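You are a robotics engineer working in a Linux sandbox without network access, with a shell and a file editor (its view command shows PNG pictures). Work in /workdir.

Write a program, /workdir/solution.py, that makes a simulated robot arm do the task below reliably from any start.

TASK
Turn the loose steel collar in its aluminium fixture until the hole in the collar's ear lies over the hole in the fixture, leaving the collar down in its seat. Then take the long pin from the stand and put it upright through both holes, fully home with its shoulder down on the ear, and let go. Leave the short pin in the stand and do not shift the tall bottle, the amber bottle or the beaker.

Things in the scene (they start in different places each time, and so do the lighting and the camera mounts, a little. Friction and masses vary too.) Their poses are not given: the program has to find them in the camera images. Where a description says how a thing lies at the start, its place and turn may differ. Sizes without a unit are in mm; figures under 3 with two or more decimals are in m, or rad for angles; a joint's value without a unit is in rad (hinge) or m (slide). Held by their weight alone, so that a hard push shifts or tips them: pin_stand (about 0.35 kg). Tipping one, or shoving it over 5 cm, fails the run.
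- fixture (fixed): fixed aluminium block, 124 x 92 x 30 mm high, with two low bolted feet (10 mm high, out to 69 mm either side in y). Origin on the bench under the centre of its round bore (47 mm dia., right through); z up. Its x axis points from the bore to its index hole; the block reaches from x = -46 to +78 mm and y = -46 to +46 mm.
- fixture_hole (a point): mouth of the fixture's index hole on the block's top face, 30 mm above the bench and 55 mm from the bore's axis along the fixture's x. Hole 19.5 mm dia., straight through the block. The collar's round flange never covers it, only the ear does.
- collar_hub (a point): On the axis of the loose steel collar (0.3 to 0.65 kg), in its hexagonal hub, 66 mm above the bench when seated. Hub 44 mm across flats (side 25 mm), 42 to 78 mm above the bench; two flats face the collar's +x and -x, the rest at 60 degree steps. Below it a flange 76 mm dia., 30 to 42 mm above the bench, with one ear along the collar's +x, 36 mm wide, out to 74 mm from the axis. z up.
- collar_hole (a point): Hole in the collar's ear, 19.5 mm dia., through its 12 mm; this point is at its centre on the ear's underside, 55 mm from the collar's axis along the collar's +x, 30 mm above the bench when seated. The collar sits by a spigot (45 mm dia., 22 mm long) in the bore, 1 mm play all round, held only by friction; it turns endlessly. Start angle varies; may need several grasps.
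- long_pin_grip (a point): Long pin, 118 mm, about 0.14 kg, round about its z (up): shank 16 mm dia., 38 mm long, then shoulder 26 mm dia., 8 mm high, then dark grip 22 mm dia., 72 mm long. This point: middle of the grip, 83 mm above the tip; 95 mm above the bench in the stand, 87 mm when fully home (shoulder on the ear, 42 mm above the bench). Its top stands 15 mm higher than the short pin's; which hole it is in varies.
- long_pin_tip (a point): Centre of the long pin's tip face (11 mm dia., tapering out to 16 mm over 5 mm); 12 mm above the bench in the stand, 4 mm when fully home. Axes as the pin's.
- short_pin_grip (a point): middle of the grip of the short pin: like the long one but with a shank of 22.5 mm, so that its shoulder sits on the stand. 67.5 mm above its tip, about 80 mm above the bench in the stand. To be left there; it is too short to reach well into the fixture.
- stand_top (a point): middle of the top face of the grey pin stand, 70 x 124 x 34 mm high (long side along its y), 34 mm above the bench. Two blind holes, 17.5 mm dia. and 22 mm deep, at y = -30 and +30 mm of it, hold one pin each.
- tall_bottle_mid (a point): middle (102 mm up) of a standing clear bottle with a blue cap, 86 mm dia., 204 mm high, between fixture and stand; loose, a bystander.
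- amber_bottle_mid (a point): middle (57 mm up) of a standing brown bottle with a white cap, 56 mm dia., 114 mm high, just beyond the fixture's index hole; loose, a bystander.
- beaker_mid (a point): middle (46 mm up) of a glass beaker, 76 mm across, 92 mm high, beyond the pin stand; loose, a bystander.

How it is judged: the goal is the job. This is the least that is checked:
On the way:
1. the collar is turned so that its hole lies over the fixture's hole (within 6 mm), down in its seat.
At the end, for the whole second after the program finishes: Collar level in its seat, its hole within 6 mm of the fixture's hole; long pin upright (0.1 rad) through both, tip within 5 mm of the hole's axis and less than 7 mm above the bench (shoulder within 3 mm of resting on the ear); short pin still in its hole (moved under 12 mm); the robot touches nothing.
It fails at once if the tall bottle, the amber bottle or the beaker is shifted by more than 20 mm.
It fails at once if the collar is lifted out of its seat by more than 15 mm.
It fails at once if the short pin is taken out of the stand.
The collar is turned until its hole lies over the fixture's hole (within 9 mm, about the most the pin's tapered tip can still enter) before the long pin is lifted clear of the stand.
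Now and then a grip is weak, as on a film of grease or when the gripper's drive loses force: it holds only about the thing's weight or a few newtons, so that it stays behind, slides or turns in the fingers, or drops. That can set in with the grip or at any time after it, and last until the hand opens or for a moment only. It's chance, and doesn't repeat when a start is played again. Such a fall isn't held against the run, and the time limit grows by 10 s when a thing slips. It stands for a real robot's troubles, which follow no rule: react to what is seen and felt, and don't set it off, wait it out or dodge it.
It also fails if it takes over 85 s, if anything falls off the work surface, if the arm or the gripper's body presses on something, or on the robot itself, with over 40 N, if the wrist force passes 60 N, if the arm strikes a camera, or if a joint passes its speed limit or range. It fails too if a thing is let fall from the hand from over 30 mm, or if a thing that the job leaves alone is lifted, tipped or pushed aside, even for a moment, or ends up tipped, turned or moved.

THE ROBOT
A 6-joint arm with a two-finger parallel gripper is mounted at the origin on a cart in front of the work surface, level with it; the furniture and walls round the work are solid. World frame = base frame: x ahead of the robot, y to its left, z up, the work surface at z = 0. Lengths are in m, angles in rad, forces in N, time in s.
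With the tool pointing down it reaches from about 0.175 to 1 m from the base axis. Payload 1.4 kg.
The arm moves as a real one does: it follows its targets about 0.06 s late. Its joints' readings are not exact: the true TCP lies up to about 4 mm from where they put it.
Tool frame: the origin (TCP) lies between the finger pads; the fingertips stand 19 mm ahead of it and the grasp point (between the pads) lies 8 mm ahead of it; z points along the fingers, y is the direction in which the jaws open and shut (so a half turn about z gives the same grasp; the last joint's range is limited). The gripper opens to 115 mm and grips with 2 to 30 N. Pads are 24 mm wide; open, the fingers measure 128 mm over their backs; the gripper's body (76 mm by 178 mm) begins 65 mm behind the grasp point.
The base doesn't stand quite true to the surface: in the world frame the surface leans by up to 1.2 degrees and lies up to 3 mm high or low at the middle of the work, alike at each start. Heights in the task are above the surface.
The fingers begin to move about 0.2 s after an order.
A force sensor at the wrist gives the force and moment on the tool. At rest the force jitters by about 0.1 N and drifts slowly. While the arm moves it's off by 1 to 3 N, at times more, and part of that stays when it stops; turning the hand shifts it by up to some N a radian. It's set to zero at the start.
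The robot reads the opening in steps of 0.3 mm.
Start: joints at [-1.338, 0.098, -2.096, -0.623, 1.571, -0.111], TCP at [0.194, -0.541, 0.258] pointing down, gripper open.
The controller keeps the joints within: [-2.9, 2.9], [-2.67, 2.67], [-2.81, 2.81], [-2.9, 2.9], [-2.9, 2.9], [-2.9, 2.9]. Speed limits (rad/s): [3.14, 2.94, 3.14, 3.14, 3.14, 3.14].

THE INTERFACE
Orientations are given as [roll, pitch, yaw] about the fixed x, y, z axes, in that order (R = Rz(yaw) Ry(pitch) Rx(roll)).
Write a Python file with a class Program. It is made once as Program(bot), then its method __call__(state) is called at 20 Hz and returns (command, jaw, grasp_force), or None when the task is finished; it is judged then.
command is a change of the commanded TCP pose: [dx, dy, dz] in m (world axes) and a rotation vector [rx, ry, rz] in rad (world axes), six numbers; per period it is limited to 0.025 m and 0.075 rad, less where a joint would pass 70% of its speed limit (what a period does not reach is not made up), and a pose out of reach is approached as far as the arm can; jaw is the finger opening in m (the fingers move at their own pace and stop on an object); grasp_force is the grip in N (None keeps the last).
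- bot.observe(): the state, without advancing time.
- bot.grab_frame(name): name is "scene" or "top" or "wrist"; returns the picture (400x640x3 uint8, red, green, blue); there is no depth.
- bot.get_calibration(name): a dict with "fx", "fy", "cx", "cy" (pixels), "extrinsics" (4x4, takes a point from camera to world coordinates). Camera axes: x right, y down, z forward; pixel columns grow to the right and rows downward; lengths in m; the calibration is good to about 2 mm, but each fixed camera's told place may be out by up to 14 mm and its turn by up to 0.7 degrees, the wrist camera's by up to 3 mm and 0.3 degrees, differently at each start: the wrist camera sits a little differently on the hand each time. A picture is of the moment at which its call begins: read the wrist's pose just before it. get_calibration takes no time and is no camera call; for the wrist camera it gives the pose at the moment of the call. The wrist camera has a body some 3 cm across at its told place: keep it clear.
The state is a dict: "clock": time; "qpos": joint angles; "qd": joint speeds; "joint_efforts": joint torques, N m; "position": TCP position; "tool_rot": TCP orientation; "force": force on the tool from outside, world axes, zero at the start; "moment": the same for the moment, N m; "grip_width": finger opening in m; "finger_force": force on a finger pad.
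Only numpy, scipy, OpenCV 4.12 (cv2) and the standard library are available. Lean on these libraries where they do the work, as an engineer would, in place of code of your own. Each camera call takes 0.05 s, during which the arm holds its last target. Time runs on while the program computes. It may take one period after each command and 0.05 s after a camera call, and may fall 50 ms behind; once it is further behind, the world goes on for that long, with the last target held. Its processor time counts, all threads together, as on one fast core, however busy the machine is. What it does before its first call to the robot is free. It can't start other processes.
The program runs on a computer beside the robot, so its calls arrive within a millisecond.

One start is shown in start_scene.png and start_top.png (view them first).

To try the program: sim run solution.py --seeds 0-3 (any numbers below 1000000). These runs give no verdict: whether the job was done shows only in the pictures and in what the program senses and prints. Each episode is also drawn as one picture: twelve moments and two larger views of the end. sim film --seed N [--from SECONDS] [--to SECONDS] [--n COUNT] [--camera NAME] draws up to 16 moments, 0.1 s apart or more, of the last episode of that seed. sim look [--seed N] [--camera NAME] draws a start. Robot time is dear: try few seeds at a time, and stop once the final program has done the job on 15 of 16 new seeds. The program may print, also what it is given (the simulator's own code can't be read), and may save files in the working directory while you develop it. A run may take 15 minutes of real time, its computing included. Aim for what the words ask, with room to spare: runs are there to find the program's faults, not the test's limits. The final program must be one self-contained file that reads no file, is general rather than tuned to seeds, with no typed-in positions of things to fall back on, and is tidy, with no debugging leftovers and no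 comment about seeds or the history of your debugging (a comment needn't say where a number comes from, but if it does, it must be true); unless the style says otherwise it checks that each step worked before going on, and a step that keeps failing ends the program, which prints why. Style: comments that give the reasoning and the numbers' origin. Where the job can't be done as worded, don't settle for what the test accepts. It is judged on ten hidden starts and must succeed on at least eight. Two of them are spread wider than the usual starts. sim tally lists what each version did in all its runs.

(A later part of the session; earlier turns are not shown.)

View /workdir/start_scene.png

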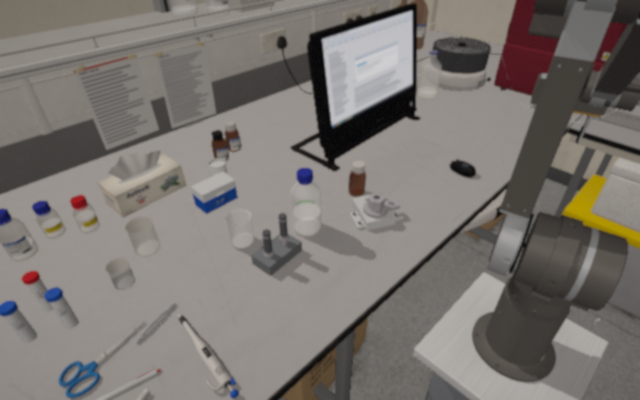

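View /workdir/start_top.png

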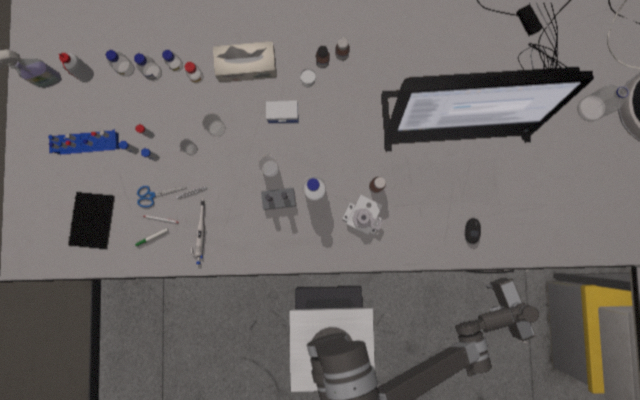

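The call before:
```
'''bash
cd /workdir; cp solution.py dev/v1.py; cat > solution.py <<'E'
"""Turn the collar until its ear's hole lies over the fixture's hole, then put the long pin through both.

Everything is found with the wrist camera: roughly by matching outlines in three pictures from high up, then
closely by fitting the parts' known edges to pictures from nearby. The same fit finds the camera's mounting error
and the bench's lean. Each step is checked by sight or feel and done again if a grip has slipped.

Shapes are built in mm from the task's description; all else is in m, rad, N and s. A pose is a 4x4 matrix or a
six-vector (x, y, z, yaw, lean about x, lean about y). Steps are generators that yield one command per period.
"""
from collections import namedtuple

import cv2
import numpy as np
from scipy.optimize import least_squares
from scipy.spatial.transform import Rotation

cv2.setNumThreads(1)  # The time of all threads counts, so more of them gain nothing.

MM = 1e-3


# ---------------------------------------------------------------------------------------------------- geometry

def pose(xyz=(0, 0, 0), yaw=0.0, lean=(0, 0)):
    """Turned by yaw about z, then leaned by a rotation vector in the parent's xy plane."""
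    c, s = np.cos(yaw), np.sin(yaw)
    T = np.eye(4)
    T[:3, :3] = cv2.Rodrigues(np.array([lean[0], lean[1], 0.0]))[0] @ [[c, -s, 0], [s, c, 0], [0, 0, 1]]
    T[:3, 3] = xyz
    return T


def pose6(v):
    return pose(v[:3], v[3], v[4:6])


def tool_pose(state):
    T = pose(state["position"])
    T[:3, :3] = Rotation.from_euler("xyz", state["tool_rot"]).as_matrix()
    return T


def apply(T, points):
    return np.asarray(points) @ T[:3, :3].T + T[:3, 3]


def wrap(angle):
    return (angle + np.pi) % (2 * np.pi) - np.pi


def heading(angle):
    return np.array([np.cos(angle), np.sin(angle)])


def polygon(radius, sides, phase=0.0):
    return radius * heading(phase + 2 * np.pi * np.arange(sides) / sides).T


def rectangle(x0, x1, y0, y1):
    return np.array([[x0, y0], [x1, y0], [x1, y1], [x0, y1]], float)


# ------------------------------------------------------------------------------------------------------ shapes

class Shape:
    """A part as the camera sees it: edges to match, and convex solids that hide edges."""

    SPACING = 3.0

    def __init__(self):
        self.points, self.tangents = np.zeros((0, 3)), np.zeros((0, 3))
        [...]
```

```text
seed 20: ran (40.05 s, 1.5 s of it while the program computed)
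  peaks (forces smoothed over 0.04 s; joint_speed as a share of its limit): {'wrist_N': 3.68, 'joint_speed': 0.46}
  printed:
      5.3 s  DBG survey [Sighting(score=0.6554280519485474, place=array([ 0.5625, -0.1175,  0.    ]), yaw=0.0), Sighting(score=0.32236403226852417, place=array([ 0.4375, -0.5425,  0.    ]), yaw=0.4188790204786391)] [Sighting(score=0.5085456967353821, place=array([0.5575, 0.185 , 0.    ]), yaw=0.5235987755982988), Sighting(score=0.26206445693969727, place=array([0.6675, 0.305 , 0.    ]), yaw=2.722713633111154), Sighting(score=0.2553083300590515, place=array([ 0.3425, -0.1725,  0.    ]), yaw=0.0)] [0.4841 0.077  0.    ]
      5.3 s  DBG amber [ 0.6975 -0.105   0.    ] beaker [0.65  0.255 0.   ]
     11.9 s  DBG fixture [0.8111455108359134, 0.8405103668261563] [ 0.5627 -0.1173  0.0035  0.0304 -0.0182 -0.0135] [ 0.0005 -0.0001  0.      2.1407  0.      0.    ] [ 0.0008 -0.0009  0.0001  0.0002  0.0001 -0.0017]
     11.9 s  DBG plan -2.1407302092637366 (2.2388010359460297, -0.44690513768545115, -2.1407302092637366, 0.02173273451034601)
     18.1 s  DBG turned 0.043722 29.954041242599487 [ 1.703  -0.456  -1.4869] [0. 0. 0. 0. 0. 0.]
     20.1 s  DBG refit [0.7614213197969543, 0.8995215311004785] [-0.0001  0.0001 -0.0006  0.0012  0.      0.    ] [ 0.0003  0.0003  0.     -0.0059  0.      0.    ] [ 0.0003 -0.0001  0.    ]
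     20.1 s  the holes are 0.3 mm apart after 1 grasp(s)
     25.8 s  DBG stand [0.8986784140969163, 0.49842271293375395, 0.5873015873015873] [ 0.5569  0.1858 -0.0026  0.4863 -0.018  -0.0105] [0.0004 0.0297 0.012  0.     0.0021 0.0008] [-0.0008 -0.0305  0.012   0.      0.0031  0.0028]
     25.8 s  DBG stand [0.8903508771929824, 0.7287066246056783, 0.750788643533123] [ 0.5568  0.1858 -0.0027  0.488  -0.0166 -0.0104] [ 0.     -0.0301  0.012   0.      0.005   0.0006] [-0.0002  0.0301  0.012   0.      0.0026  0.0017]
     25.8 s  DBG grasp 0.016524145269074288 [ 0.5702  0.1605  0.0999  0.488  -0.0125 -0.0075]
     29.2 s  DBG held 0.8 [-0.0011  0.      0.008   0.      0.      3.1359] [ 0.      0.     -0.0859  0.      0.      0.    ]
     31.6 s  DBG held 0.7397260273972602 [-0.0016 -0.      0.008   0.      0.      3.1435] [ 0.      0.     -0.0871  0.      0.      0.    ]
     32.6 s  DBG held 0.8356164383561644 [-0.0019 -0.0001  0.008   0.      0.      3.1446] [ 0.      0.     -0.0876  0.      0.      0.    ]
     32.6 s  DBG refit [0.7948717948717948, 0.8461538461538461] [ 0.0004 -0.0003 -0.0002  0.0013  0.      0.    ] [ 0.0003  0.0003  0.     -0.0089  0.      0.    ] [ 0.0003 -0.0002  0.    ]
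     35.4 s  DBG held 0.8356164383561644 [-0.002  -0.0001  0.008   0.      0.      3.1425] [ 0.      0.     -0.0879  0.      0.      0.    ]
     35.4 s  DBG pressed False [-0.0002 -0.0001 -0.0006] 0.0004551078241715345
     38.6 s  DBG refit [0.7929155313351499, 0.8013245033112583] [-0.     -0.0001  0.0009 -0.0002  0.      0.    ] [ 0.0002  0.0005  0.     -0.0066  0.      0.    ] [0.0002 0.0002 0.    ]
     38.6 s  DBG in hole 0.7465277777777778 [ 0.0557 -0.0001  0.0035  0.     -0.0002  0.0112]
     38.6 s  done: the pin is home and the hand is clear
    data/r_8583_1799214001.pk
seed 21: ran (37.02 s, 1.57 s of it while the program computed)
  peaks (forces smoothed over 0.04 s; joint_speed as a share of its limit): {'wrist_N': 3.18, 'joint_speed': 0.46}
  printed:
      5.3 s  DBG survey [Sighting(score=0.6537907719612122, place=array([0.525 , 0.1825, 0.    ]), yaw=5.759586531581287), Sighting(score=0.3418447971343994, place=array([ 0.605 , -0.1275,  0.    ]), yaw=3.5604716740684323)] [Sighting(score=0.6800264716148376, place=array([ 0.5825, -0.1375,  0.    ]), yaw=2.199114857512855), Sighting(score=0.3542628288269043, place=array([0.345, 0.315, 0.   ]), yaw=0.10471975511965978), Sighting(score=0.28822028636932373, place=array([0.345 , 0.1875, 0.    ]), yaw=0.0)] [0.4899 0.0307 0.    ]
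      5.3 s  DBG amber [0.635 0.12  0.   ] beaker [ 0.6525 -0.24    0.    ]
     11.2 s  DBG fixture [0.7609970674486803, 0.9043062200956937] [ 0.5226  0.1854 -0.0017  5.794  -0.013  -0.0186] [ 0.0005  0.0001  0.     -0.6398  0.      0.    ] [ 0.0001 -0.0012 -0.0001  0.0004  0.0019 -0.0049]
     11.2 s  DBG plan 0.639818726254596 (0.7260396962884823, -0.6053579270820103, 0.639818726254596, 0.01841204644428521)
     15.3 s  DBG turned 0.043722 29.953760504722595 [0.5095 0.6804 1.9538] [0. 0. 0. 0. 0. 0.]
     17.2 s  DBG refit [0.8564593301435407, 0.9234449760765551] [-0.0001  0.0001 -0.0003 -0.0009  0.      0.    ] [ 0.0005  0.0008  0.     -0.0035  0.      0.    ] [0.0005 0.0006 0.    ]
     17.2 s  the holes are 0.8 mm apart after 1 grasp(s)
     20.5 s  DBG stand [0.8377192982456141, 0.5295950155763239, 0.596875] [ 0.5808 -0.1356  0.0033 -0.9306 -0.0137 -0.0157] [ 0.0005  0.0299  0.012   0.     -0.0032  0.0031] [-0.0008 -0.0298  0.012   0.     -0.0037 -0.0022]
     20.5 s  DBG stand [0.8571428571428571, 0.768025078369906, 0.7570093457943925] [ 0.5807 -0.1354  0.0026 -0.9259 -0.0132 -0.0149] [-0.0002 -0.0299  0.012   0.     -0.0056 -0.0013] [-0.0003  0.0304  0.012   0.     -0.0043  0.0034]
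     20.5 s  DBG grasp 0.025973925545791185 [ 0.5555 -0.1515  0.1045 -1.9732 -0.0176 -0.0112]
     24.9 s  DBG held 0.6956521739130435 [-0.0003 -0.0003  0.008   0.      0.     -3.1401] [ 0.      0.     -0.0822  0.      0.      0.    ]
     28.4 s  DBG held 0.676056338028169 [-0.0009 -0.0004  0.008   0.      0.     -3.1333] [ 0.      0.     -0.0828  0.      0.      0.    ]
     29.4 s  DBG held 0.7142857142857143 [-0.0014 -0.0006  0.008   0.      0.     -3.1284] [ 0.      0.     -0.0838  0.      0.      0.    ]
     29.4 s  DBG refit [0.7272727272727273, 0.8679245283018868] [ 0.0005 -0.0005 -0.0011 -0.0028  0.      0.    ] [ 0.0002  0.0009  0.     -0.0082  0.      0.    ] [0.0002 0.0005 0.    ]
     32.3 s  DBG held 0.8169014084507042 [-0.0023 -0.0006  0.008   0.      0.     -3.1285] [ 0.      0.     -0.0852  0.      0.      0.    ]
     32.3 s  DBG pressed False [-0.0005  0.0003 -0.0014] 0.001582412892992939
     35.6 s  DBG refit [0.648854961832061, 0.839344262295082] [-0.0003 -0.0005  0.001   0.003   0.      0.    ] [-0.0001  0.0011  0.     -0.0044  0.      0.    ] [-0.0001  0.0009  0.    ]
     35.6 s  DBG in hole 0.7298136645962733 [ 0.0559  0.0003  0.0048  0.     -0.0111  0.0073]
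     35.6 s  done: the pin is home and the hand is clear
    data/r_720_1799214001.pk
seed 22: ran (45.05 s, 1.5 s of it while the program computed)
  peaks (forces smoothed over 0.04 s; joint_speed as a share of its limit): {'wrist_N': 6.97, 'joint_speed': 0.46}
  printed:
      5.3 s  DBG survey [Sighting(score=0.6424863338470459, place=array([ 0.5   , -0.2025,  0.    ]), yaw=0.20943951023931956), Sighting(score=0.3214380741119385, place=array([ 0.44, -0.54,  0.  ]), yaw=1.8849555921538759)] [Sighting(score=0.6536321043968201, place=array([0.5225, 0.27  , 0.    ]), yaw=0.10471975511965978), Sighting(score=0.30253976583480835, place=array([0.525, 0.23 , 0.   ]), yaw=0.10471975511965978), Sighting(score=0.29688572883605957, place=array([0.5125, 0.335 , 0.    ]), yaw=0.10471975511965978)] [0.6345 0.0671 0.    ]
      5.3 s  DBG amber [ 0.6325 -0.1725  0.    ] beaker [0.64  0.285 0.   ]
     12.3 s  DBG fixture [0.7349042709867453, 0.8373205741626795] [ 0.4994 -0.2003  0.0034  0.1908 -0.0231 -0.0079] [ 0.0002 -0.0001  0.      3.0257  0.      0.    ] [ 0.0023 -0.0006  0.0001 -0.      0.0032 -0.0055]
     12.3 s  DBG plan -3.0256515451279453 (3.093929901903382, 0.5984262261872955, -3.0256515451279453, 0.02204622871221104)
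     20.9 s  DBG turned 0.043722 29.998537302017212 [ 2.9826 -0.2828 -4.5847] [0.0002 0.0001 0.0008 0.     0.     0.    ]
     22.8 s  DBG refit [0.6717171717171717, 0.784688995215311] [-0.0001  0.0002 -0.0005  0.0002  0.      0.    ] [-0.0009 -0.0001  0.     -0.0005  0.      0.    ] [-0.0009 -0.0001  0.    ]
     22.8 s  the holes are 0.9 mm apart after 1 grasp(s)
     28.1 s  DBG stand [0.9155555555555556, 0.7341772151898734, 0.8495297805642633] [ 0.5191  0.2732 -0.0066  0.0829 -0.0212 -0.0039] [-0.0001  0.0301  0.012   0.      0.0027 -0.0005] [-0.0003 -0.0302  0.012   0.      0.0025  0.009 ]
     28.1 s  DBG stand [0.9122807017543859, 0.6211180124223602, 0.5517241379310345] [ 0.5193  0.2732 -0.0059  0.0845 -0.0216 -0.0068] [ 0.0007 -0.0299  0.012   0.      0.0034  0.0046] [-0.0004  0.0301  0.012   0.     -0.0002 -0.0024]
     28.1 s  DBG grasp 0.02579988728408241 [ 0.516   0.3051  0.0947  1.1301 -0.0185 -0.0042]
     33.1 s  DBG held 0.7794117647058824 [-0.0017  0.0003  0.008   0.      0.     -3.1337] [ 0.      0.     -0.0836  0.      0.      0.    ]
     36.5 s  DBG held 0.7794117647058824 [-0.0021  0.0003  0.008   0.      0.     -3.1255] [ 0.      0.     -0.0843  0.      0.      0.    ]
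     37.5 s  DBG held 0.8235294117647058 [-0.0022  0.0002  0.008   0.      0.     -3.1247] [ 0.      0.     -0.0845  0.      0.      0.    ]
     37.5 s  DBG refit [0.8034188034188035, 0.8269230769230769] [ 0.      0.     -0.0012 -0.0023  0.      0.    ] [-0.0008 -0.0004  0.     -0.0013  0.      0.    ] [-0.0008 -0.0005  0.    ]
     40.4 s  DBG held 0.9104477611940298 [-0.0023  0.0002  0.008   0.      0.     -3.1295] [ 0.      0.     -0.0848  0.      0.      0.    ]
     40.4 s  DBG pressed False [-0.0004 -0.0008  0.0002] 0.000635261774980247
     43.6 s  DBG refit [0.8038147138964578, 0.8469055374592834] [ 0.0002 -0.0006  0.0008  0.0023  0.      0.    ] [-0.0007  0.0001  0.     -0.0044  0.      0.    ] [-0.0007 -0.0002  0.    ]
     43.6 s  DBG in hole 0.7291666666666666 [0.0555 0.     0.0036 0.     0.0053 0.0041]
     43.6 s  done: the pin is home and the hand is clear
    data/r_8986_1799214001.pk
seed 20 drawn, picture: /workdir/pics/film_6_20.png
seed 21 drawn, picture: /workdir/pics/film_6_21.png
seed 22 drawn, picture: /workdir/pics/film_6_22.png
3 run
```

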